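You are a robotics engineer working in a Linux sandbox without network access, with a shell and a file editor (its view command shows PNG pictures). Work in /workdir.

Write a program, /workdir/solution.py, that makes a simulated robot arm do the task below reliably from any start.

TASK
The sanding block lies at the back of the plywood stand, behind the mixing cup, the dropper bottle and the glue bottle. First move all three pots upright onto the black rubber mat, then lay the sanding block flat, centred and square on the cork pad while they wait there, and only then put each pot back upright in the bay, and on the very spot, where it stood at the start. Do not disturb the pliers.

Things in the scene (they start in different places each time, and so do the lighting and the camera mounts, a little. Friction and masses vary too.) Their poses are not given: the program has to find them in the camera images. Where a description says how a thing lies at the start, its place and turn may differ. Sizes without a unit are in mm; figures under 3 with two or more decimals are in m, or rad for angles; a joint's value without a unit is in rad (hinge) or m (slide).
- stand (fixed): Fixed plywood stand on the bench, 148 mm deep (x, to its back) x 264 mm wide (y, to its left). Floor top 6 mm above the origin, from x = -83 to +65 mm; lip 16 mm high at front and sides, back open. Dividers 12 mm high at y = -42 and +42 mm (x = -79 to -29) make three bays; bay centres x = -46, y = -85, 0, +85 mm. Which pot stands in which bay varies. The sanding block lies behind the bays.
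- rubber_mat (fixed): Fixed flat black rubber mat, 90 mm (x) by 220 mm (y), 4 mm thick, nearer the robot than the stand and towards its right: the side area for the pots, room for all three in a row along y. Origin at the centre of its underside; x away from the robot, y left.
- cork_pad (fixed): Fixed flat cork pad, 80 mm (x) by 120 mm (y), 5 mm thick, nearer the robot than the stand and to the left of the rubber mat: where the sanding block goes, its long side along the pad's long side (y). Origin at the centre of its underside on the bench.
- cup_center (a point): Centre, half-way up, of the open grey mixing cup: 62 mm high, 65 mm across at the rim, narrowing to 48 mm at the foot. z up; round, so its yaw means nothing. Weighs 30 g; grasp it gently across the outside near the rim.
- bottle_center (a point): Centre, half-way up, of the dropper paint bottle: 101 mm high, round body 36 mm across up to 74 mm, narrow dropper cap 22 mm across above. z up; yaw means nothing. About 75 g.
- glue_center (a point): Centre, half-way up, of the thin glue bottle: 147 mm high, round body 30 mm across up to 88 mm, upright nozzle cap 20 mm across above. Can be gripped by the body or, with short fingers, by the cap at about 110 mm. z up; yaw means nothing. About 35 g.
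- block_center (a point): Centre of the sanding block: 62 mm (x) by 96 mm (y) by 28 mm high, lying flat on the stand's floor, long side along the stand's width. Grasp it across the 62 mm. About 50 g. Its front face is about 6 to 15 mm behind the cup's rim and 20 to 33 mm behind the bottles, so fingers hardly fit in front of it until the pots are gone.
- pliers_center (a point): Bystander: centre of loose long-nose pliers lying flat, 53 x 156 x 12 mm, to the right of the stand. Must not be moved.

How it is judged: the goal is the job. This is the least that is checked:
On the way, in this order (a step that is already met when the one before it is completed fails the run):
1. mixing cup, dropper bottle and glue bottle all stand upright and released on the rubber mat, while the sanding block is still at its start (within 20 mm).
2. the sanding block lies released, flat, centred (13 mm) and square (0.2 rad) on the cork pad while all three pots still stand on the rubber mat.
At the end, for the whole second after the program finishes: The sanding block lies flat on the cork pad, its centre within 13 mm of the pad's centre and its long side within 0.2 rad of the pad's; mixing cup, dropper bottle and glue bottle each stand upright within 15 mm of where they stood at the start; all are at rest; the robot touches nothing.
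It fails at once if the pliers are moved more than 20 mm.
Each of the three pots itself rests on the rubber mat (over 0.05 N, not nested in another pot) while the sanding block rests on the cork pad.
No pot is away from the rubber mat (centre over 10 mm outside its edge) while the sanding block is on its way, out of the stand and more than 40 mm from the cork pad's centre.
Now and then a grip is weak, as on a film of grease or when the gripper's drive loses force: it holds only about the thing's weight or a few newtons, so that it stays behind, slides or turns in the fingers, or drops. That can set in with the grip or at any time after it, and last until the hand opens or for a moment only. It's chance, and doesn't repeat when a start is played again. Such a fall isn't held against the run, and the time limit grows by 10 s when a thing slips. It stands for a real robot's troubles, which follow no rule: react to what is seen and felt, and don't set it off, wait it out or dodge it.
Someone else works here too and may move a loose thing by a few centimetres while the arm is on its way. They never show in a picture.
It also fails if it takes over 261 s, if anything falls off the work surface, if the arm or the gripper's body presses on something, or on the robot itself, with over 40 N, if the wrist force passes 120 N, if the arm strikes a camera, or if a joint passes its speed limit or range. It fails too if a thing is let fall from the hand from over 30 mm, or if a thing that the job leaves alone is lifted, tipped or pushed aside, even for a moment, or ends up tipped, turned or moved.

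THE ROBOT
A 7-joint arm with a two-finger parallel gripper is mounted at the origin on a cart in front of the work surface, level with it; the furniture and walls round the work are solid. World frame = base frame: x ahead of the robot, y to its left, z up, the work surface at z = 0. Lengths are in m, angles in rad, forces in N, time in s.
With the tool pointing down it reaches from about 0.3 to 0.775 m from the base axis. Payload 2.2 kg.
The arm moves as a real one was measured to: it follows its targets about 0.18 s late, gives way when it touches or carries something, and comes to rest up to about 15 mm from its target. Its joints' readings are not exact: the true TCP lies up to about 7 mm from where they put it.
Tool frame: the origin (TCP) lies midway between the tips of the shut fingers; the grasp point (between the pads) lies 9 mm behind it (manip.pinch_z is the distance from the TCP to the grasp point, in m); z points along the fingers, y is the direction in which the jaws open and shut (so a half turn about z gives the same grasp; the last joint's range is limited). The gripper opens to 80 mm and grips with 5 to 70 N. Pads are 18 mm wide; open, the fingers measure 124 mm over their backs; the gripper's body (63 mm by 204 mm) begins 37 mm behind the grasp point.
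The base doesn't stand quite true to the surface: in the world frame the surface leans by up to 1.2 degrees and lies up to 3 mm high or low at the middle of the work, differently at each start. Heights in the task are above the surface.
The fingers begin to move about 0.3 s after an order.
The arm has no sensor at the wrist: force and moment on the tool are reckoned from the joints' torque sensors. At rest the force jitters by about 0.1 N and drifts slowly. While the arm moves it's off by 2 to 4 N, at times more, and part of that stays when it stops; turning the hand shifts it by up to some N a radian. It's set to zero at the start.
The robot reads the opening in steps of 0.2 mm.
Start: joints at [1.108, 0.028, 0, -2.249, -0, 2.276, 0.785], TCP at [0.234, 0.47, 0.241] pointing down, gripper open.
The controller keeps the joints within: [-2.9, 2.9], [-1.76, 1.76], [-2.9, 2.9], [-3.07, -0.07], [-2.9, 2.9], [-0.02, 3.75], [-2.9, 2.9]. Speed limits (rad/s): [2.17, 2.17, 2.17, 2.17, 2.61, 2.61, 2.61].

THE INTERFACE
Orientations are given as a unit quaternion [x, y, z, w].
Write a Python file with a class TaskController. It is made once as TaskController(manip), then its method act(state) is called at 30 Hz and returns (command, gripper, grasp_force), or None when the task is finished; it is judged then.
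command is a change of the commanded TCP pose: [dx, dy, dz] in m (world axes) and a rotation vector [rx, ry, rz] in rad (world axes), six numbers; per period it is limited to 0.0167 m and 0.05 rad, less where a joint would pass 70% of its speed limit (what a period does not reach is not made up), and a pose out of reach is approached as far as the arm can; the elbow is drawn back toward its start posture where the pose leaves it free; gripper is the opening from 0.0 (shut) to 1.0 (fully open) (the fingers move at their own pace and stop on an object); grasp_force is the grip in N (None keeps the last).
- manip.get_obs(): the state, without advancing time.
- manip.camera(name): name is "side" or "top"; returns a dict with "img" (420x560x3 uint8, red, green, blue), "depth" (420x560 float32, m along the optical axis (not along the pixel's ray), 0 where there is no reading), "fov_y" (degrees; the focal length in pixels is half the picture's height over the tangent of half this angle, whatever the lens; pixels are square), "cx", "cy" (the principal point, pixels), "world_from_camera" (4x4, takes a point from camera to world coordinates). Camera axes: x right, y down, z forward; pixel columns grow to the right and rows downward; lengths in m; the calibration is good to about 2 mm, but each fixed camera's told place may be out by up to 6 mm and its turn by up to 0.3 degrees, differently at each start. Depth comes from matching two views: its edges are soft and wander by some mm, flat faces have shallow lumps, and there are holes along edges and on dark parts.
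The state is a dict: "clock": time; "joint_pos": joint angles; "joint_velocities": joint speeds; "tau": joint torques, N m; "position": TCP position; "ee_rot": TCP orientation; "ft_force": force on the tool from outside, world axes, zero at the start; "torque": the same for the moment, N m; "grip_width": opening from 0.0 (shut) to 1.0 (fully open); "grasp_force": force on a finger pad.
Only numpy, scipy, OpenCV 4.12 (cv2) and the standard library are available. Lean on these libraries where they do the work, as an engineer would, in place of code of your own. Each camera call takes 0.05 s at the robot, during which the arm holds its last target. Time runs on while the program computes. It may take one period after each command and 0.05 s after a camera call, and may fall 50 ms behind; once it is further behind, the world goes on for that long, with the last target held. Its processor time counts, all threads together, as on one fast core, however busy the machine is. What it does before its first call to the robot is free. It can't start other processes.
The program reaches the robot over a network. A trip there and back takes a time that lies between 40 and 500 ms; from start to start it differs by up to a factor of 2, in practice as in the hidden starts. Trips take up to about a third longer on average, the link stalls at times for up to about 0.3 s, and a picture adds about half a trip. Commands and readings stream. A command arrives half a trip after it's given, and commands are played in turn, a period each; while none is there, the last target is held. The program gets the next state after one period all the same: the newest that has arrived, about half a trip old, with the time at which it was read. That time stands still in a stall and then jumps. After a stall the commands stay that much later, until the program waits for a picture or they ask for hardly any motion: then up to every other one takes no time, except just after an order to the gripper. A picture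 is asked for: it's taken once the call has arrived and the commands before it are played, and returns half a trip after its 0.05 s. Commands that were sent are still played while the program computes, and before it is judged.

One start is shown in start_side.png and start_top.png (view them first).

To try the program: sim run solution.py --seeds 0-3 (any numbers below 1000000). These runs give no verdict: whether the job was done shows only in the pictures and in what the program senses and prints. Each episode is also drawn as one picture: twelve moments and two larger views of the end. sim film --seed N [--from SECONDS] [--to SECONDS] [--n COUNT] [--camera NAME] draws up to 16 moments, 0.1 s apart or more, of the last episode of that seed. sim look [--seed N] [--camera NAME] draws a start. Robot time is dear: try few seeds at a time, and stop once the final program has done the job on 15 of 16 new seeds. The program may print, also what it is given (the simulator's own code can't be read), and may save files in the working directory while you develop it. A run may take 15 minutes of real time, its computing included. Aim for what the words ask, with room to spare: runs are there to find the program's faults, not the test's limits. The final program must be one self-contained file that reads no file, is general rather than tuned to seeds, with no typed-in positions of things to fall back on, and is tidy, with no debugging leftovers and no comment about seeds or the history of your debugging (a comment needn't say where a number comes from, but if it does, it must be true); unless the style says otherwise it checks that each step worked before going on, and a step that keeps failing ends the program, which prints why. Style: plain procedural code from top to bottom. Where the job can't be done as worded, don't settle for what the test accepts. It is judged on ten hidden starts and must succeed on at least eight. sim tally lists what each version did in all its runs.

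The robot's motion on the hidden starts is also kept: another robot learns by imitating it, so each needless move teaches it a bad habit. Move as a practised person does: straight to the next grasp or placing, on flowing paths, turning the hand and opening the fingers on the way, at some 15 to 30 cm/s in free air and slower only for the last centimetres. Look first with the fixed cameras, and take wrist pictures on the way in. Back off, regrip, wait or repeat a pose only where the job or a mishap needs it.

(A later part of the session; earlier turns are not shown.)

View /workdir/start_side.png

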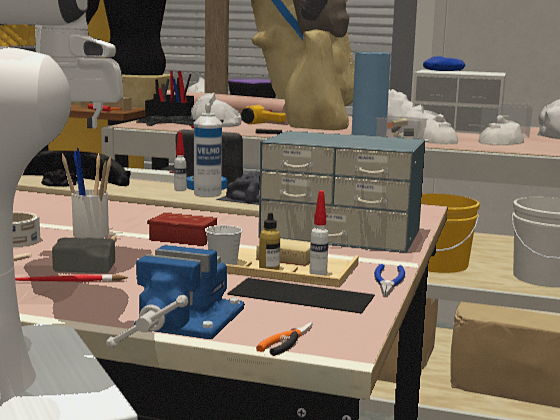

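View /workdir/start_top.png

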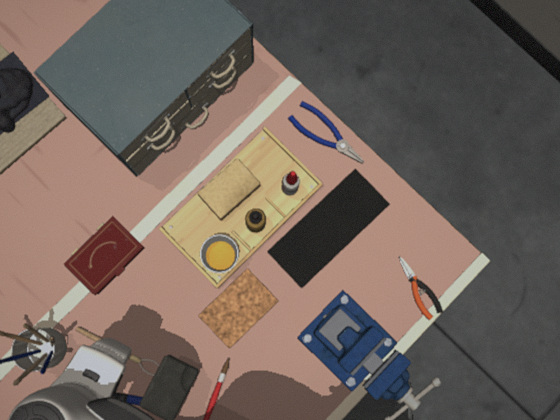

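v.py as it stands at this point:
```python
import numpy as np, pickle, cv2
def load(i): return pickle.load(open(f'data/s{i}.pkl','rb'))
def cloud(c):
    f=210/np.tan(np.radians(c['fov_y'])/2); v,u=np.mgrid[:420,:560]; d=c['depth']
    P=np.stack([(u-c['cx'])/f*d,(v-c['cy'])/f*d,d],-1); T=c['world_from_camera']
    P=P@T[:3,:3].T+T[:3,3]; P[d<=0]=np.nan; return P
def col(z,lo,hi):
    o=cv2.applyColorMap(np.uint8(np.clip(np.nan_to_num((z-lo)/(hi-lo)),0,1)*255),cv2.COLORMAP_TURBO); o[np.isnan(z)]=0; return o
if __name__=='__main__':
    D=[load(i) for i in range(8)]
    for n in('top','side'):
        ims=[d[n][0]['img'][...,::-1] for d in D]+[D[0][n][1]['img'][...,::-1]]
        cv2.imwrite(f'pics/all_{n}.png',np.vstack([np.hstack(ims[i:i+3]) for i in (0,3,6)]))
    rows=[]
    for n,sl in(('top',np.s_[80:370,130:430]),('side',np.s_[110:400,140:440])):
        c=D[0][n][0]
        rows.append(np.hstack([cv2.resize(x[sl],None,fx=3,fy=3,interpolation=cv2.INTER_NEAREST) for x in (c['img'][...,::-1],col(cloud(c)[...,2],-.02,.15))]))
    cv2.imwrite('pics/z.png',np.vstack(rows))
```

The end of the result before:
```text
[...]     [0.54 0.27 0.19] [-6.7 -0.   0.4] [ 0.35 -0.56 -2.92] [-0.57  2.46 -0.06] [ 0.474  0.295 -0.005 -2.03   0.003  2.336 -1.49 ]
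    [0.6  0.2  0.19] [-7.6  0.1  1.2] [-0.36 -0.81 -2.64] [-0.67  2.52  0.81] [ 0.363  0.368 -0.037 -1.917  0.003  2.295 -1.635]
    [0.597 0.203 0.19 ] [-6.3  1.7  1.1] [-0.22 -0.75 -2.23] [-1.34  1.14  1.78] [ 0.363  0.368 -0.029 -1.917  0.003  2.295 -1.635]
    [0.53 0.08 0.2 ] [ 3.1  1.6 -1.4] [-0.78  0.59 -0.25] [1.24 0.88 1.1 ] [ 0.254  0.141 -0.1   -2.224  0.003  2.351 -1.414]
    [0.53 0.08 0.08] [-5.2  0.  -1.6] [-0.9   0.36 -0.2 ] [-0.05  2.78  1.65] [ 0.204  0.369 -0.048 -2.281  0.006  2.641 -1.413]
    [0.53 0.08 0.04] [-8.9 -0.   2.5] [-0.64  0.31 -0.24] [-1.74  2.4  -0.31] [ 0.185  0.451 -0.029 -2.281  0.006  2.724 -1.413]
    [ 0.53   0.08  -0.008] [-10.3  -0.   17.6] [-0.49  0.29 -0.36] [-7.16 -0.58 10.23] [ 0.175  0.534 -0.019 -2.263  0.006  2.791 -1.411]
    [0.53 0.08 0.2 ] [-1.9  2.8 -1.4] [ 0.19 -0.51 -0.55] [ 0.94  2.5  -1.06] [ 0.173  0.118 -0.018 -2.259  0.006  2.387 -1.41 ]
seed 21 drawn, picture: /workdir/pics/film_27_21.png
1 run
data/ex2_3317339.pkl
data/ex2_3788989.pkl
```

```bash
cd /workdir; cat > idf.py <<'E'
import numpy as np,pickle
from scipy.spatial.transform import Rotation as R
from scipy.optimize import least_squares
np.set_printoptions(precision=2,suppress=True,linewidth=160)
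DH=[(0,.333,0),(0,0,-1),(0,.316,1),(.0825,0,1),(-.0825,.384,-1),(0,0,1),(.088,0,1)]
def fk(q,tool=.2192):
    T=np.eye(4);O=[];Z=[]
    for (a,d,al),t in zip(DH,q):
        ca,sa=1-abs(al),al;c,s=np.cos(t),np.sin(t)
        T=T@np.array([[c,-s,0,a],[s*ca,c*ca,-sa,-d*sa],[s*sa,c*sa,ca,d*ca],[0,0,0,1]]);O.append(T[:3,3]);Z.append(T[:3,2])
    p=O[-1]+tool*Z[-1];Z=np.array(Z)
    return p,np.vstack([np.cross(Z,p-np.array(O)).T,Z.T])
S=[]
for f in('ex1','ex2_3788989'):
    L,_=pickle.load(open(f'data/{f}.pkl','rb'))
    idx=[i for i in range(1,len(L)-1) if (L[i][0]==L[i-1][0]).all() and (L[i][0]!=L[i+1][0]).any()]
    pq=L[0][2]['joint_pos']
    for i in idx[:10]:
        p,r,s=L[i];q=s['joint_pos'];x,J=fk(q)
        e=np.r_[p-s['position'],(R.from_quat(r)*R.from_quat(s['ee_rot']).inv()).as_rotvec()]
        print((x-s['position'])*1e3,'dq',(q-pq)*10,'eq',np.linalg.pinv(J)@e*1e3);pq=q
E
python3 idf.py
```

```text
[ 0. -0.  0.] dq [ -5.3    2.72  -1.21   2.51   0.27   0.29 -18.36] eq [-11.44  16.32   8.21  25.98  19.46 -21.03 -39.46]
[ 0. -0.  0.] dq [-1.85  1.78  0.48  0.8  -0.    0.83 -1.39] eq [-14.16  14.15  11.91  18.99  14.54  -0.33 -34.24]
[ 0. -0.  0.] dq [-1.68 -0.78  0.14 -2.44  0.    1.61 -1.56] eq [-10.64 -26.15   8.14 -35.21   5.73  19.25 -33.08]
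[ 0. -0.  0.] dq [-0.26  0.86  0.27 -0.18 -0.    1.06  0.  ] eq [ -9.97   2.91   6.64  -1.89  -1.96  12.45 -27.88]
[ 0. -0.  0.] dq [ 0.76 -4.32  0.58 -1.61 -0.08 -2.63  1.09] eq [  2.06 -16.05  -0.77 -21.1  -20.46   4.24  22.45]
[-0. -0. -0.] dq [ 1.8   4.1   0.4   5.99 -0.39 -1.8   2.38] eq [  9.91  16.84  -6.8   28.44 -14.91 -21.8   18.97]
[ 0. -0.  0.] dq [ -3.78   1.53  -1.21   1.66   0.03  -0.03 -17.92] eq [-14.67  21.88   4.43  32.05  27.99 -22.15 -70.86]
[ 0. -0.  0.] dq [-0.55  0.97  0.56  0.   -0.    0.77 -0.  ] eq [-16.54   0.25   7.88  -3.4   18.48  12.3  -63.73]
[ 0. -0.  0.] dq [-0.24 -0.65  0.24  0.1   0.   -0.57  0.  ] eq [-11.29   2.23   2.39  13.55   8.04 -20.45 -56.89]
[ 0. -0.  0.] dq [-1.64 -1.68 -0.43 -2.82 -0.    0.9  -3.78] eq [ -6.46 -21.14  -3.87 -25.24  -0.73  17.83 -58.13]
[ 0. -0.  0.] dq [-0.13  2.51  0.79  3.24  0.   -0.47 -1.06] eq [ -9.53  21.11   4.74  33.81  -2.38 -24.16 -54.31]
[ 0. -0.  0.] dq [-1.11  0.72 -0.32  1.13 -0.   -0.41 -1.45] eq [-16.04  26.03   9.76  40.1   11.39 -24.81 -60.22]
[ 0. -0. -0.] dq [-0.   -0.    0.08  0.   -0.   -0.    0.  ] eq [-14.6   20.93   7.1   32.24   8.5  -21.99 -52.29]
[ 0. -0. -0.] dq [-1.08 -2.27 -0.71 -3.07 -0.    0.56  2.21] eq [ -5.05 -16.52   0.27 -21.54  14.15  17.4  -19.31]
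[ 0. -0. -0.] dq [-0.5   2.29  0.53 -0.58  0.03  2.9   0.01] eq [-16.56   4.25  12.49  11.08  21.     2.16 -26.62]
[ 0. -0. -0.] dq [-0.19  0.82  0.19  0.01  0.    0.83  0.  ] eq [-16.66  21.05  12.23  27.44  13.08   1.   -21.51]
```

```bash
cd /workdir; sed -i '/^S=\[\]/,$d' idf.py; cat > id2.py <<'E'
from idf import *
q0=np.array([1.108,.028,0,-2.249,0,2.276,.785])
D=[]
for f,n in(('ex1',6),('ex2_3788989',10)):
    L,_=pickle.load(open(f'data/{f}.pkl','rb'))
    idx=[i for i in range(1,len(L)-1) if (L[i][0]==L[i-1][0]).all() and (L[i][0]!=L[i+1][0]).any()][:n]
    for i in idx:
        p,r,s=L[i];q=s['joint_pos'];x,J=fk(q)
        e=np.r_[p-s['position'],(R.from_quat(r)*R.from_quat(s['ee_rot']).inv()).as_rotvec()]
        mv=q-L[i-8][2]['joint_pos']
        D.append((f=='ex1',J,e,mv,(q-L[i-2][2]['joint_pos'])*15))
Kq=np.array([40,30,50,25,35,25,10.])
def tau(w,d):
    a,J,e,mv,v=d; e=e-(w[2:8] if a else w[8:14])*1e-3-J@v*.18
    return J.T@(np.repeat(w[:2]*[100,1],3)*e)+Kq*(np.linalg.pinv(J)@e)
def res(w):
    return np.concatenate([((tau(w,d)-w[14:21]*np.sign(d[3]))*(abs(d[3])>2e-4)) for d in D]+[w[2:14]*.005,(w[14:]-.5)*.01])
o=least_squares(res,np.r_[4,15,np.zeros(12),np.ones(7)],loss='soft_l1',f_scale=.1);print(o.x,o.cost)
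for d in D: print(tau(o.x,d),d[3]*1e3)
E
python3 id2.py
```

```text
[  0.46   1.65  -1.23  -0.2  -11.69  -1.    16.18  -4.49   2.97  -0.49  -3.21   6.     7.22  -5.59   0.27   0.5    0.27   0.96   0.5    0.51  -0.15] 0.12375828959591746
[-0.25 -0.5   0.28  0.93  0.2  -0.53 -0.39] [-11.06  -0.01  11.07   0.23   0.    -0.01  -0.01]
[-0.35 -0.69  0.44  0.64  0.18  0.13 -0.36] [-6.84  0.01  6.31  0.01  0.    0.01 -0.  ]
[-0.35 -1.98  0.29 -0.97 -0.01  0.49 -0.38] [-0.06 -0.    1.23 -0.28  0.01  0.31 -0.  ]
[-0.3  -1.12  0.22 -0.13 -0.27  0.43 -0.33] [-1.63 -0.01  1.57 -0.01 -0.    0.03  0.01]
[ 0.07 -1.49 -0.07 -0.4  -0.91 -0.09  0.22] [-0.01 -0.    0.01 -0.01  0.01 -0.    0.03]
[ 0.43 -0.47 -0.4   0.98 -0.72 -0.51  0.19] [ 4.24 -0.   -4.84  0.21  0.01 -0.28  0.  ]
[-0.28  0.23  0.3   0.71  0.39 -0.56 -0.69] [-11.25   0.01  10.94   0.13  -0.    -0.    -0.14]
[-0.32 -0.43  0.36 -0.26  0.08  0.31 -0.61] [-5.17  0.01  5.27 -0.   -0.01  0.09 -0.01]
[-0.2  -0.42  0.14  0.22 -0.25 -0.54 -0.56] [-2.55  0.    2.6  -0.    0.01 -0.04  0.  ]
[-0.13 -1.17 -0.11 -0.9  -0.61  0.42 -0.57] [-2.53 -0.01  4.13 -0.01 -0.01  0.1  -0.01]
[-0.08  0.15  0.24  0.68 -0.57 -0.52 -0.56] [ 0.    0.01 -0.    0.08 -0.   -0.23 -0.15]
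[-0.37  0.28  0.45  0.77 -0.03 -0.46 -0.63] [-0.01 -0.    0.11  0.04 -0.   -0.08 -0.  ]
[-0.36  0.14  0.27  0.54 -0.13 -0.41 -0.54] [-0.01 -0.    0.4  -0.01 -0.    0.    0.02]
[-0.04 -1.08  0.02 -0.88  0.03  0.52 -0.14] [-4.83 -0.01  6.13 -0.02 -0.    0.21  1.72]
[-0.3  -0.49  0.35  0.03  0.26  0.3  -0.19] [-3.3   0.    3.21 -0.01  0.    0.07 -0.  ]
[-0.26  0.08  0.25  0.45  0.05  0.31 -0.15] [-1.25 -0.01  1.21  0.    0.    0.    0.26]
```

```bash
cd /workdir; cat > id2.py <<'E'
from idf import *
q0=np.array([1.108,.028,0,-2.249,0,2.276,.785])
D=[]
for f,n in(('ex1',6),('ex2_3788989',10)):
    L,_=pickle.load(open(f'data/{f}.pkl','rb'))
    idx=[i for i in range(1,len(L)-1) if (L[i][0]==L[i-1][0]).all() and (L[i][0]!=L[i+1][0]).any()][:n]
    q=q0.copy();Q=[];Js=[];E={}
    for i in range(idx[-1]+1):
        J=fk(q)[1];a=L[max(i-1,0)];b=L[i]
        dx=np.r_[b[0]-a[0],(R.from_quat(b[1])*R.from_quat(a[1]).inv()).as_rotvec()]
        Ji=np.linalg.pinv(J);q=q+Ji@dx+.02*(np.eye(7)-Ji@J)@((q0-q)*[0,0,1,0,0,0,0])*2
        Q.append(q);Js.append(J)
        if i in idx:
            p,r,s=b;E[i]=np.r_[p-s['position'],(R.from_quat(r)*R.from_quat(s['ee_rot']).inv()).as_rotvec()];print(q-s['joint_pos'])
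    D.append((Q,Js,E))
def sim(W):  # batch
    out=[]
    for k,(Q,Js,E) in enumerate(D):
        q=np.tile(q0,(len(W),1));kx=np.repeat(np.exp(W[:,:2]),3,1);kq=np.exp(W[:,2:9]);fr=np.exp(W[:,9:16]);d=q*0
        for i,(qc,J) in enumerate(zip(Q,Js)):
            if i%2 and i not in E: continue
            K=np.einsum('ai,na,aj->nij',J,kx,J)+kq[:,:,None]*np.eye(7);t=np.einsum('nij,nj->ni',K,qc-q)
            for it in range(12):
                for j in range(7):
                    r=t[:,j]-(K[:,j]*d).sum(1)+K[:,j,j]*d[:,j];d[:,j]=(r-np.clip(r,-fr[:,j],fr[:,j]))/K[:,j,j]
            q=q+d*.4
            if i in E:
                m=(qc-q)@J.T+W[:,16:22];m[:,5]+=W[:,22+k];out.append((m,E[i]))
    return out
w0=np.r_[np.log([400,15,40,30,50,25,35,25,10,.8,1.2,.8,1.2,.5,.4,.4]),np.zeros(8)]
sc=np.array([1e3]*3+[200,200,100])
def RES(W): return np.hstack([(m-e)*sc for m,e in sim(W)]+[(W-w0)*np.r_[[1]*16,[300]*6,10,10]])
def jac(w):
    h=np.r_[[.02]*16,[1e-4]*8];r=RES(np.vstack([w,w+np.diag(h)]));return ((r[1:]-r[0])/h[:,None]).T
o=least_squares(lambda w:RES(w[None])[0],w0,jac,x_scale='jac',max_nfev=30)
print(np.exp(o.x[:16]),o.x[16:]*1e3,o.cost)
for m,e in sim(o.x[None]): print(e*1e3,(m[0]-e)*1e3)
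E
time python3 id2.py
```

```text
[-0.07  0.01  0.07  0.01 -0.01 -0.01 -0.02]
[-0.05  0.01  0.04  0.   -0.01  0.01 -0.02]
[-0.04 -0.03  0.03 -0.05 -0.01  0.03 -0.02]
[-0.03 -0.    0.02 -0.02 -0.02  0.02 -0.02]
[ 0.01 -0.03 -0.01 -0.04 -0.02  0.02  0.02]
[ 0.04 -0.   -0.04 -0.01 -0.   -0.    0.01]
[-0.08  0.02  0.07  0.02  0.01 -0.02 -0.06]
[-0.06 -0.    0.05 -0.01 -0.    0.02 -0.05]
[-0.04 -0.    0.03  0.   -0.01 -0.01 -0.05]
[-0.06 -0.03  0.05 -0.04 -0.    0.03 -0.06]
[-0.02  0.01  0.01  0.02 -0.01 -0.01 -0.05]
[-0.03  0.02  0.02  0.02  0.   -0.01 -0.06]
[-0.03  0.01  0.02  0.01 -0.   -0.01 -0.05]
[-0.06 -0.02  0.05 -0.04  0.    0.03 -0.01]
[-0.04 -0.    0.03 -0.01  0.01  0.02 -0.02]
[-0.03  0.02  0.02  0.01  0.    0.02 -0.02]
[797.33  14.15  32.04  38.12  24.26   5.91  22.49  68.71  10.83   0.9    1.15   0.38   1.08   0.81   0.91   0.52] [ 1.52 -1.19  0.75  1.96  1.14  0.04  5.97 28.07] 72.95016253889808
[ 3.35  2.08 -0.66  8.24 17.17 23.6 ] [ 2.76 -1.89  0.07 -4.77 -1.95 -1.53]
[ 5.11  1.93 -1.38 15.11  0.89 20.63] [ 1.57 -2.26 -0.65 -2.53 -0.2   2.18]
[-6.85 -1.98  3.4   9.17 -8.41 24.5 ] [ 4.   -0.77 -0.15  1.1  -1.2  -0.15]
[ 1.14 -1.38 -1.24  3.26 -7.02 25.53] [ 1.55 -0.45 -0.69  4.59  3.37 -1.07]
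[ -5.71  -2.97  -0.14 -14.12  -3.22  -6.21] [ 2.17  1.04  3.41  1.66 -0.03  0.59]
[  3.27   1.89  -0.51 -17.38   2.07  -6.88] [ 2.22 -0.01 -0.08 -2.46 -1.49 -0.09]
[ 6.26  1.   -0.57  8.13 21.42 42.99] [-0.38 -0.12  0.14 -4.23 -3.16  0.22]
[ 2.76 -1.92 -0.61 17.28  2.64 41.79] [-1.07 -0.08 -1.16 -5.24 -2.25  1.12]
[ 3.09 -3.04  2.73 -0.51 11.19 42.65] [-0.57  1.53  0.65  1.38 -2.83  1.76]
[ -2.16  -6.44   1.86   7.03 -11.77  48.26] [-0.16  2.5   0.45  0.87 -0.89  0.11]
[ 6.66  0.01 -0.38 -6.09  9.74 51.02] [-1.    1.31 -0.44 -1.83  0.1  -0.11]
[ 7.63 -0.09 -1.17  6.36 14.21 46.08] [-1.17 -0.46  0.41  3.29  1.49 -1.51]
[ 6.25 -1.7  -1.11  3.78 13.08 38.9 ] [-1.45  0.93  0.5   3.89  0.96  0.58]
[ -3.14  -1.64   1.42  13.55 -10.24   4.36] [ 0.01  0.16  0.87 -1.28 -1.26  0.13]
[ 5.16 -0.04  1.57 15.65 -6.33  3.42] [-4.42 -0.88 -3.16 -1.1   2.65 -1.39]
[ 8.94  0.05 -2.45 11.16 -5.49  4.22] [-4.18 -0.43 -0.23  2.25  4.11 -1.18]

real	0m13.585s
user	0m13.492s
sys	0m0.068s
```

```bash
cd /workdir; sed -i 's/m\[:,5\]+=W\[:,22+k\]/m+=W[:,22+k,None]*np.array([.25,-.14,0,0,0,1.33])/' id2.py; python3 id2.py | tail -17
```

```text
[594.79  12.04  94.71  28.46  33.18   5.46  21.49  56.33  10.94   1.     0.83   0.63   0.83   0.87   0.76   0.48] [-1.82  0.27  0.74  3.06  1.63  0.35  4.61 20.03] 40.31972858864629
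[ 3.35  2.08 -0.66  8.24 17.17 23.6 ] [ 0.16 -0.31  0.1  -4.39 -2.49 -1.72]
[ 5.11  1.93 -1.38 15.11  0.89 20.63] [-0.91 -0.68 -0.66 -3.74 -1.2   2.39]
[-6.85 -1.98  3.4   9.17 -8.41 24.5 ] [ 1.69  0.89 -0.24  0.02 -0.64  0.85]
[ 1.14 -1.38 -1.24  3.26 -7.02 25.53] [-0.78  1.18 -0.67  2.45  3.2   0.68]
[ -5.71  -2.97  -0.14 -14.12  -3.22  -6.21] [ 0.29  0.85  3.38  4.17  1.68 -0.02]
[  3.27   1.89  -0.51 -17.38   2.07  -6.88] [ 0.42 -0.01 -0.05 -0.25 -1.03  1.63]
[ 6.26  1.   -0.57  8.13 21.42 42.99] [ 0.74 -0.74  0.19 -4.24 -4.14 -0.68]
[ 2.76 -1.92 -0.61 17.28  2.64 41.79] [-0.02 -0.82 -1.13 -6.07 -3.17  0.43]
[ 3.09 -3.04  2.73 -0.51 11.19 42.65] [ 0.72  0.95  0.61  0.92 -3.4   0.79]
[ -2.16  -6.44   1.86   7.03 -11.77  48.26] [ 1.18  2.04  0.35  1.59  0.09 -0.14]
[ 6.66  0.01 -0.38 -6.09  9.74 51.02] [ 0.69 -0.17 -0.38 -0.17  0.27 -1.17]
[ 7.63 -0.09 -1.17  6.36 14.21 46.08] [ 0.22 -1.12  0.46  1.92  0.6  -1.71]
[ 6.25 -1.7  -1.11  3.78 13.08 38.9 ] [-0.13  0.3   0.53  2.02  0.11  0.58]
[ -3.14  -1.64   1.42  13.55 -10.24   4.36] [ 1.56 -0.17  0.77 -0.4  -0.24 -0.75]
[ 5.16 -0.04  1.57 15.65 -6.33  3.42] [-3.   -1.31 -3.12 -1.73  2.88 -2.42]
[ 8.94  0.05 -2.45 11.16 -5.49  4.22] [-2.67 -0.88 -0.21  1.01  3.82 -1.91]
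```

```bash
cd /workdir; cat > p1.py <<'E'
"""Clear three pots onto the mat, lay the sanding block on the cork pad, put the pots back.

Places are kept in the top camera's idea of the world; `job.hand_eye` takes them to the
arm's. A hand pose is six numbers: the grasp point, the heading of the jaws' axis, a tilt
that raises the far finger, and a lean about the jaws' axis.
"""
from itertools import permutations, product
from types import SimpleNamespace as Record

import cv2
import numpy as np
from scipy import ndimage
from scipy.optimize import minimize
from scipy.spatial.transform import Rotation

RATE = 30
UP = np.array([0.0, 0.0, 1.0])

# The things. An outline lists (height, radius); `grip` is the height of the grasp point.
STAND_FLOOR, STAND_LIP, MAT_TOP, PAD_TOP = 0.006, 0.016, 0.004, 0.005
MAT_SIZE, PAD_SIZE, BLOCK_SIZE = (0.090, 0.220), (0.080, 0.120), (0.062, 0.096)
SPECS = {
    "cup": Record(height=0.062, grip=0.052, width=0.064, opening=0.080, force=12.0,
                  outline=[(0, 0.024), (0.062, 0.0325)]),
    "dropper": Record(height=0.101, grip=0.072, width=0.036, opening=0.066, force=20.0,
                      outline=[(0, 0.018), (0.070, 0.018), (0.076, 0.011), (0.101, 0.008)]),
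    "glue": Record(height=0.147, grip=0.117, width=0.020, opening=0.056, force=20.0,
                   outline=[(0, 0.015), (0.084, 0.015), (0.090, 0.010), (0.147, 0.006)]),
    "block": Record(height=0.028, grip=0.016, width=0.062, opening=0.080, force=25.0),
}
POTS = ("cup", "dropper", "glue")


# ---------------------------------------------------------------- geometry

def heading(angle):
    """Unit vector on the bench."""
    return np.array([np.cos(angle), np.sin(angle)])


def axes(angle):
    """Rows: the x and y axes of a frame turned by `angle`."""
    return np.array([heading(angle), heading(angle + np.pi / 2)])


def half_turn_near(angle, reference):
    """`angle`, give or take half turns, as near `reference` as it gets."""
    return reference + (angle - reference + np.pi / 2) % np.pi - np.pi / 2


def grid(*ranges):
    """All combinations of the values, one to a row."""
    return np.stack(np.meshgrid(*ranges, indexing="ij"), -1).reshape(-1, len(ranges))


def bench_z(job, xy):
    return xy @ job.bench[:2] + job.bench[2]


def above(job, xy, height):
    """World points `height` above the bench."""
    return np.concatenate([xy, (bench_z(job, xy) + height)[..., None]], -1)


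def local(place, xy):
    """`xy` in the frame of a place."""
    return (xy - place.xy) @ axes(place.yaw).T


def in_work_area(job, xy):
    """The mat, the pad to its left, the stand behind them and a margin."""
    x, y = np.moveaxis(local(job.mat, xy), -1, 0)
    return (x > -0.11) & (x < 0.26) & (y > -0.19) & (y < 0.30)


# ---------------------------------------------------------------- pictures

def take_picture(job, name):
    shot = job.manip.camera(name)
    pose = shot["world_from_camera"]
    focal = len(shot["depth"]) / 2 / np.tan(np.radians(shot["fov_y"]) / 2)
    return Record(rgb=shot["img"].astype(np.float32), focal=focal,
                  depth=np.where(shot["depth"] > 0, shot["depth"], np.nan),
                  centre=np.array([shot["cx"], shot["cy"]]),
                  turn=pose[:3, :3], origin=pose[:3, 3].copy())


def project(view, points):
    """Pixels and depths of world points."""
    seen = (points - view.origin) @ view.turn
    return seen[..., :2] / seen[..., 2:] * view.focal + view.centre, seen[..., 2]


def rays(view, pixels):
    """World directions of pixels, per unit of depth."""
    flat = (pixels - view.centre) / view.focal
    return flat @ view.turn[:, :2].T + view.turn[:, 2]


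def sample(view, image, points, order=1):
    """Values of a one-channel image where world points show."""
    pixels = project(view, points)[0]
    return ndimage.map_coordinates(image, [pixels[..., 1], pixels[..., 0]], order=order,
                                   mode="nearest")


def point_cloud(view):
    """World point of every pixel, with holes filled from their nearest neighbours."""
    nearest = ndimage.distance_transform_edt(np.isnan(view.depth), return_distances=False,
                                             return_indices=True)
    pixels = np.dstack(np.indices(view.depth.shape)[::-1])
    return view.origin + rays(view, pixels) * view.depth[tuple(nearest)][..., None]


def pixel_to_bench(job, view, pixel, height):
    """The xy of what shows at `pixel` and lies `height` above the bench."""
    ray = rays(view, pixel)
    drop = bench_z(job, view.origin[:2]) + height - view.origin[2]
    return view.origin[:2] + ray[:2] * drop / (ray[2] - ray[:2] @ job.bench[:2])


def largest_blob(mask):
    """Area and centre pixel of the largest patch in a mask."""
    count, _, stats, centres = cv2.connectedComponentsWithStats(mask.astype(np.uint8))
    if count < 2:
        return 0, None
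    best = 1 + np.argmax(stats[1:, cv2.CC_STAT_AREA])
    return stats[best, cv2.CC_STAT_AREA], centres[best]


def is_red(rgb):
    return rgb[..., 0] > 1.9 * np.maximum(rgb[..., 1], rgb[..., 2]) + 8


def tint(rgb, channel):
    """A channel's excess over blue, which shadows hardly change."""
    return (rgb[..., channel] - rgb[..., 2]) / (rgb[..., channel] + rgb[..., 2] + 10)


def fit_bench(cloud):
    """Slopes and offset of the work surface."""
    points = cloud[::3, ::3].reshape(-1, 3)
    points = points[(abs(points[:, 2]) < 0.03) & (np.hypot(*points[:, :2].T) < 0.8)]
    terms = np.c_[points[:, :2], np.ones(len(points))]
    plane = np.array([0, 0, np.median(points[:, 2])])
    for band in (0.012, 0.008, 0.005, 0.004, 0.004, 0.004):
        near = abs(terms @ plane - points[:, 2]) < band
        plane = np.linalg.lstsq(terms[near], points[near, 2], rcond=None)[0]
    return plane


def top_picture(job):
    """A top picture, with each pixel's world point and height above the bench."""
    view = take_picture(job, "top")
    view.cloud = point_cloud(view)
    if job.bench is None:
        job.bench = fit_bench(view.cloud)
    view.height = (view.cloud[..., 2] - bench_z(job, view.cloud[..., :2])).astype(np.float32)
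    view.height = cv2.medianBlur(view.height, 3)
    return view


def find_rectangle(job, view, mask, shade, size, height):
    """The rectangle that best fits `mask`, snapped to where `shade` falls off; or None."""
    if not mask.any():
        return None
    rows, columns = np.nonzero(mask)
    corner = np.maximum([columns.min() - 12, rows.min() - 12], 0)
    coarse = mask[corner[1]:rows.max() + 12:2, corner[0]:columns.max() + 12:2].astype(np.float32)
    step = 2 * (view.origin[2] - height) / view.focal
    reach = np.arange(-int(0.6 * size[1] / step) - 4, int(0.6 * size[1] / step) + 5) * step
    offsets = np.dstack(np.meshgrid(reach, reach)) @ view.turn[:2, :2].T
    fits = []
    for yaw in np.arange(0, np.pi, 0.1):
        outside = (abs(offsets @ axes(yaw).T) - np.divide(size, 2)).max(-1)
        inner, border = outside < 0, (outside > 0.002) & (outside < 0.012)
        kernel = inner / inner.sum() - 0.7 * border / border.sum()
        match = cv2.filter2D(coarse, -1, kernel, borderType=cv2.BORDER_CONSTANT)
        _, score, _, pixel = cv2.minMaxLoc(match)
        fits.append((score, yaw, pixel))
    score, yaw, pixel = max(fits)
    if score < 0.5:
        return None

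    normals = np.repeat([(1, 0), (-1, 0), (0, 1), (0, -1)], 25, axis=0)
    along = np.tile(np.linspace(-0.85, 0.85, 25), 4)[:, None] * normals[:, ::-1]
    rim = (normals + along) * size / 2
    across = np.array([0.001, 0.002, 0.0035])[:, None, None] * normals
    probes = np.stack([rim + across, rim - across])

    def rise_outward(guess):
        values = sample(view, shade, above(job, guess[:2] + probes @ axes(guess[2]), height))
        return float(np.mean(values[0] - values[1]))

    start = np.r_[pixel_to_bench(job, view, corner + 2 * np.array(pixel), height), yaw]
    simplex = np.vstack([start, start + np.diag([0.003, 0.003, 0.04])])
    best = minimize(rise_outward, start, method="Nelder-Mead",
                    options={"initial_simplex": simplex, "maxfev": 90}).x
    return Record(xy=best[:2], yaw=half_turn_near(best[2], np.arctan2(best[1], best[0])), score=score)


def find_mat(job, view):
    flat = abs(view.height) < 0.015
    red = view.rgb[..., 0]
    dark = flat & (red < 0.42 * np.median(red[flat]))
    return find_rectangle(job, view, dark, -np.log(red + 10), MAT_SIZE, MAT_TOP)


def find_pad(job, view):
    """Cork is yellower than the bench and, unlike plywood, speckled."""
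    flat = abs(view.height) < 0.015
    yellow = cv2.GaussianBlur(tint(view.rgb, 1), (0, 0), 0.7)
    yellow -= np.median(yellow[flat])
    light = cv2.GaussianBlur(np.log(view.rgb.sum(-1) + 10), (0, 0), 0.8)
    speckle = np.clip(1000 * abs(light - cv2.medianBlur(light, 5)), 0, 255).astype(np.uint8)
    cork = flat & (yellow > 0.06) & (cv2.medianBlur(speckle, 11) > 7)
    cork &= in_work_area(job, view.cloud[..., :2])
    return find_rectangle(job, view, cork, np.clip(yellow, 0, 0.14), PAD_SIZE, PAD_TOP)


def find_block(job, view, area):
    """The block, lying flat."""
    top = STAND_FLOOR + SPECS["block"].height
    face = area & (abs(view.height - top) < 0.012) & (tint(view.rgb, 1) > 0.07)
    shade = np.clip(view.height, top - 0.024, top - 0.004)
    return find_rectangle(job, view, face, shade, BLOCK_SIZE, top)


def find_cup(job, view, area):
    """The upright cup: a raised grey ring with colour inside and around it."""
    top = STAND_FLOOR + SPECS["cup"].height
    colour = np.clip(tint(view.rgb, 0), 0.03, 0.13)
    grey = area & (colour < 0.08) & (view.height > 0.025) & (view.height < top + 0.02)
    radius = np.hypot(*np.mgrid[-24:25, -24:25]) * (view.origin[2] - top) / view.focal
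    ring, core = (radius > 0.027) & (radius < 0.032), radius < 0.018
    match = cv2.filter2D(grey.astype(np.float32), -1, ring / ring.sum() - core / core.sum())
    _, score, _, pixel = cv2.minMaxLoc(match)
    if score < 0.55:
        return None
    shifts = np.arange(-0.004, 0.0041, 0.0005)
    centres = pixel_to_bench(job, view, np.array(pixel), top) + grid(shifts, shifts)
    circle = heading(np.linspace(0, 2 * np.pi, 48, endpoint=False)).T
    inner, rim, outer = (sample(view, view.rgb[..., 2], above(job, centres[:, None] + r * circle, top))
                         for r in (0.0285, 0.0315, 0.0345))
    return Record(xy=centres[np.argmax((2 * rim - inner - outer).mean(1))], yaw=0.0, score=score)


def find_bottle(job, view, area, name):
    """An upright bottle, by its cap: red on the glue, black on the dropper."""
    if name == "glue":
        cap, cap_height = is_red(view.rgb) & (view.height > 0.07), 0.116
    else:
        cap = (view.rgb.max(-1) < 75) & (abs(tint(view.rgb, 0)) < 0.12)
        cap &= (view.height > 0.065) & (ndimage.maximum_filter(view.height, 15) < 0.122)
        cap_height = 0.089
    size, pixel = largest_blob(area & cap)
    if not 70 < size < 330:
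        return None
    return Record(xy=pixel_to_bench(job, view, pixel, cap_height), yaw=0.0, score=size)


def find_things(job, view):
    """The places of the things that show in a top picture the right way up."""
    area = in_work_area(job, view.cloud[..., :2])
    area &= ndimage.maximum_filter(view.height, 9) < 0.175
    found = {"cup": find_cup(job, view, area), "block": find_block(job, view, area),
             "dropper": find_bottle(job, view, area, "dropper"),
             "glue": find_bottle(job, view, area, "glue")}
    return {name: place for name, place in found.items() if place}


def surface(name, yaw, spacing):
    """Points on a thing, from the middle of its foot, and their level outward normals."""
    levels = np.linspace(0.004, SPECS[name].height, int(SPECS[name].height / spacing) + 2)
    if name == "block":
        normals = np.repeat([(1, 0), (-1, 0), (0, 1), (0, -1)], 11, axis=0)
        along = np.tile(np.linspace(-1, 1, 11), 4)[:, None] * normals[:, ::-1]
        rings = [(normals + along) * BLOCK_SIZE / 2] * len(levels)
    else:
        normals = heading(np.linspace(0, 2 * np.pi, 18, endpoint=False)).T
        rings = [normals * np.interp(z, *np.transpose(SPECS[name].outline)) for z in levels]
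    points = np.c_[np.vstack(rings) @ axes(yaw), np.repeat(levels, len(normals))]
    return points, np.tile(normals @ axes(yaw), (len(levels), 1))


def side_match(job, view, name):
    """Shifts of a thing from its known place, and how well each fits a side picture."""
    place = job.things[name]
    points, normals = surface(name, place.yaw, 0.010)
    toward = view.origin[:2] - place.xy
    facing = normals @ toward > 0.55 * np.linalg.norm(toward)
    points = points[facing & (points[:, 2] > 0.01) & (points[:, 2] < SPECS[name].height - 0.003)]
    steps = np.arange(-0.05, 0.0501, 0.0025)
    shifts = grid(steps, steps)
    points = above(job, place.xy + shifts, STAND_FLOOR)[:, None] + points
    beyond = sample(view, view.depth, points, order=0) - project(view, points)[1]
    votes = np.exp(-(beyond / 0.009) ** 2) - (beyond > 0.02)
    return shifts, np.nan_to_num(votes).mean(1)
E
cat > t1.py <<'E'
from p1 import *
from v import load
import time
np.set_printoptions(precision=1,suppress=True,linewidth=200)
ims=[]
for i in range(24):
  d=load(i)
  for k in range(len(d['top']) if i<3 else 1):
    job=Record(bench=None,manip=Record(camera=lambda n:d[n][k]));t=time.process_time()
    v=top_picture(job);job.mat=find_mat(job,v);pad=find_pad(job,v);t1=time.process_time();job.things=T=find_things(job,v);t2=time.process_time()
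    s=take_picture(job,'side');o=''
    for n in T:
        sh,sc=side_match(job,s,n);o+=f' {n} {T[n].score:.2f} {T[n].xy*1000 if i<3 else ""} {sh[sc.argmax()]@axes(1.06).T*1000} {sc.max():.2f}'
    print(i,'%.2f %.2f %.2f'%(t1-t,t2-t1,time.process_time()-t2),'%.2f %.2f'%(job.mat.score,pad.score if pad else 0),o)
  im=cv2.resize(d['top'][k]['img'][...,::-1],None,fx=2,fy=2,interpolation=2)
  def dr(xy,h):
    for p in project(v,above(job,xy,h))[0]: cv2.circle(im,tuple(np.int32(np.round(p*2+.5))),1,(0,255,0),-1)
  for p,sz,h in((job.mat,MAT_SIZE,.004),(pad,PAD_SIZE,.005),(T.get('block'),BLOCK_SIZE,.034)):
    if p: dr(p.xy+(grid([-.5,0,.5],[-.5,0,.5])*sz)@axes(p.yaw),h)
  for n,r,h in(('cup',.0325,.068),('dropper',.018,.07),('glue',.015,.088)):
    if n in T: dr(T[n].xy+r*heading(np.arange(8)*np.pi/4).T,h)
  ims.append(im[200:720,280:800])
for k in(0,1): cv2.imwrite(f'pics/t{k}.png',np.vstack([np.hstack(ims[i:i+4]) for i in range(12*k,12*k+12,4)]))
E
OMP_NUM_THREADS=1 python3 t1.py
```

View /workdir/pics/t1.png

```text
0 0.15 0.06 0.02 0.93 0.94  cup 0.83 [593.8 200.4] [3.1 4.6] 0.73 block 0.86 [581.8 329.3] [ 5.8 -5.3] 0.40 dropper 118.00 [486.2 329.8] [3.1 4.6] 0.42 glue 97.00 [537.5 267.4] [5.6 0.3] 0.50
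0 0.15 0.06 0.02 0.93 0.93  cup 0.82 [593.8 200.4] [1.  3.4] 0.75 block 0.88 [582.3 330.1] [ -0.4 -14.6] 0.35 dropper 120.00 [486.2 329.8] [0.7 9. ] 0.35 glue 97.00 [537.5 267.3] [11.2  0.5] 0.41
0 0.15 0.06 0.02 0.93 0.94  cup 0.80 [593.8 200.4] [-0.3  5.6] 0.80 block 0.88 [581.9 328.3] [ 9.  -0.7] 0.45 dropper 118.00 [486.1 329.8] [5.3 5.8] 0.35 glue 98.00 [537.5 267.4] [7.8 1.5] 0.36
1 0.14 0.06 0.02 0.92 0.92  cup 0.73 [531.4 264.5] [ -5.1 -11.4] 0.86 block 0.87 [579.1 320.9] [  3.9 -12.1] 0.24 dropper 112.00 [597.2 209.6] [ -5.1 -11.4] 0.57 glue 88.00 [464.6 320.6] [  1.7 -13.3] 0.34
1 0.14 0.06 0.02 0.92 0.93  cup 0.75 [531.4 264.5] [ -5.1 -11.4] 0.84 block 0.89 [580.4 319.6] [ -4.8 -17. ] 0.22 dropper 112.00 [597.1 209.6] [ -5.1 -11.4] 0.53 glue 89.00 [464.8 320.6] [  1.7 -13.3] 0.22
1 0.14 0.06 0.02 0.92 0.93  cup 0.75 [531.4 264.5] [ -2.9 -10.2] 0.90 block 0.87 [579.2 320.8] [  0.5 -11.2] 0.25 dropper 109.00 [597.2 209.4] [ -2.9 -10.2] 0.61 glue 93.00 [465.1 320.8] [-0.7 -9. ] 0.36
2 0.14 0.06 0.02 0.93 0.96  cup 0.68 [523.3 258.7] [1.9 6.8] 0.80 block 0.91 [579.9 306.9] [ -9.2 -19.5] 0.32 dropper 108.00 [577.9 192. ] [4.4 2.4] 0.54 glue 87.00 [464.5 319.1] [6.5 3.7] 0.19
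2 0.14 0.06 0.02 0.93 0.96  cup 0.74 [523.3 258.7] [1.9 6.8] 0.84 block 0.91 [581.8 305.6] [ 2.9 10.2] 0.32 dropper 108.00 [577.9 192.1] [3.1 4.6] 0.54 glue 88.00 [464.6 318.9] [8.7 4.9] 0.27
2 0.14 0.06 0.02 0.93 0.96  cup 0.73 [523.3 258.7] [1.9 6.8] 0.79 block 0.90 [579.9 305.3] [-4.4 -2.4] 0.33 dropper 108.00 [577.8 192.1] [3.1 4.6] 0.59 glue 89.00 [464.8 318.8] [8.7 4.9] 0.31
3 0.14 0.06 0.02 0.92 0.90  cup 0.75  [5.3 5.8] 0.31 block 0.87  [ 2.7 -9.9] 0.36 dropper 109.00  [ 4.6 -3.1] 0.45 glue 89.00  [10.2 -2.9] 0.37
4 0.14 0.06 0.02 0.93 0.92  cup 0.77  [ 2.4 -4.4] 0.91 block 0.89  [-10.5 -37.4] 0.36 dropper 114.00  [ 2.4 -4.4] 0.65 glue 86.00  [ 1.2 -2.2] 0.39
5 0.14 0.07 0.02 0.92 0.93  cup 0.78  [1.  3.4] 0.86 block 0.87  [ -7.  -18.2] 0.35 dropper 102.00  [5.3 5.8] 0.39 glue 84.00  [6.5 3.7] 0.55
6 0.15 0.06 0.01 0.93 0.90  cup 0.78  [9.9 2.7] 0.59 block 0.90  [ -4.  -33.8] 0.44 dropper 93.00  [12.4 -1.7] 0.62
7 0.14 0.06 0.02 0.94 0.93  cup 0.80  [6.3 9.3] 0.52 block 0.88  [5.3 5.8] 0.35 dropper 113.00  [7.5 7.1] 0.61 glue 103.00  [3.1 4.6] 0.61
8 0.14 0.06 0.03 0.93 0.94  cup 0.77  [ 3.4 -1. ] 0.21 block 0.91  [ -2.9 -10.2] 0.46 dropper 107.00  [-1.  -3.4] 0.50 glue 99.00  [ 0.3 -5.6] 0.48
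9 0.15 0.06 0.02 0.92 0.95  cup 0.70  [-0.5 11.2] 0.79 block 0.89  [-1.5  7.8] 0.21 dropper 107.00  [ 0.4 14.6] 0.49 glue 101.00  [-1.5  7.8] 0.35
10 0.15 0.07 0.01 0.93 0.96  cup 0.72  [4.4 2.4] 0.92 block 0.93  [ -5.8 -20.4] 0.34
11 0.15 0.06 0.02 0.93 0.92  cup 0.78  [11.4 -5.1] 0.91 block 0.95  [  9.5 -11.9] 0.21 dropper 112.00  [11.4 -5.1] 0.66 glue 90.00  [14.6 -0.4] 0.24
12 0.14 0.06 0.02 0.91 0.94  cup 0.81  [-0.3  5.6] 0.60 block 0.86  [ 0. -0.] 0.42 dropper 109.00  [-0.3  5.6] 0.53 glue 93.00  [-0.3  5.6] 0.45
13 0.15 0.07 0.01 0.93 0.91  cup 0.79  [-3.7  6.5] 0.80 block 0.88  [-8.   4.1] 0.31
14 0.15 0.07 0.02 0.91 0.94  cup 0.74  [-7.8 -1.5] 0.64 block 0.79  [-9.7 -8.3] 0.45 dropper 115.00  [-9.9 -2.7] 0.41 glue 116.00  [-4.4 -2.4] 0.27
15 0.14 0.06 0.01 0.92 0.86  cup 0.72  [-2.2 -1.2] 0.93 block 0.87  [-11.9  -9.5] 0.32
16 0.14 0.06 0.03 0.93 0.94  cup 0.89  [11.2  0.5] 0.62 block 0.92  [ 7.1 -7.5] 0.33 dropper 111.00  [ 8.  -4.1] 0.59 glue 93.00  [11.4 -5.1] 0.46
17 0.15 0.06 0.00 0.92 0.92  block 0.89  [ -5.1 -11.4] 0.46
18 0.15 0.06 0.02 0.91 0.90  cup 0.58  [-1.2  2.2] 0.67 block 0.88  [-62.2  13.9] 0.31 dropper 107.00  [-5.8  5.3] 0.53 glue 94.00  [-5.6 -0.3] 0.57
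19 0.14 0.06 0.01 0.92 0.93  cup 0.73  [-6.8  1.9] 0.90 block 0.88  [-9.9 -2.7] 0.52
20 0.14 0.06 0.02 0.90 0.92  cup 0.73  [10.9  6.1] 0.72 block 0.92  [11.2  0.5] 0.33 dropper 110.00  [13.3  1.7] 0.42 glue 96.00  [13.6 -3.8] 0.36
21 0.14 0.07 0.01 0.92 0.91  cup 0.70  [-11.4   5.1] 0.35 block 0.88  [-20.3 -20. ] 0.03
22 0.14 0.06 0.02 0.93 0.96  cup 0.76  [4.4 2.4] 0.89 block 0.90  [ 5.8 -5.3] 0.48 dropper 107.00  [6.5 3.7] 0.56 glue 84.00  [7.8 1.5] 0.23
23 0.14 0.07 0.02 0.93 0.93  cup 0.66  [-1.5  7.8] 0.77 block 0.86  [1.  3.4] 0.48 dropper 97.00  [3.1 4.6] 0.60 glue 99.00  [4.4 2.4] 0.51
```

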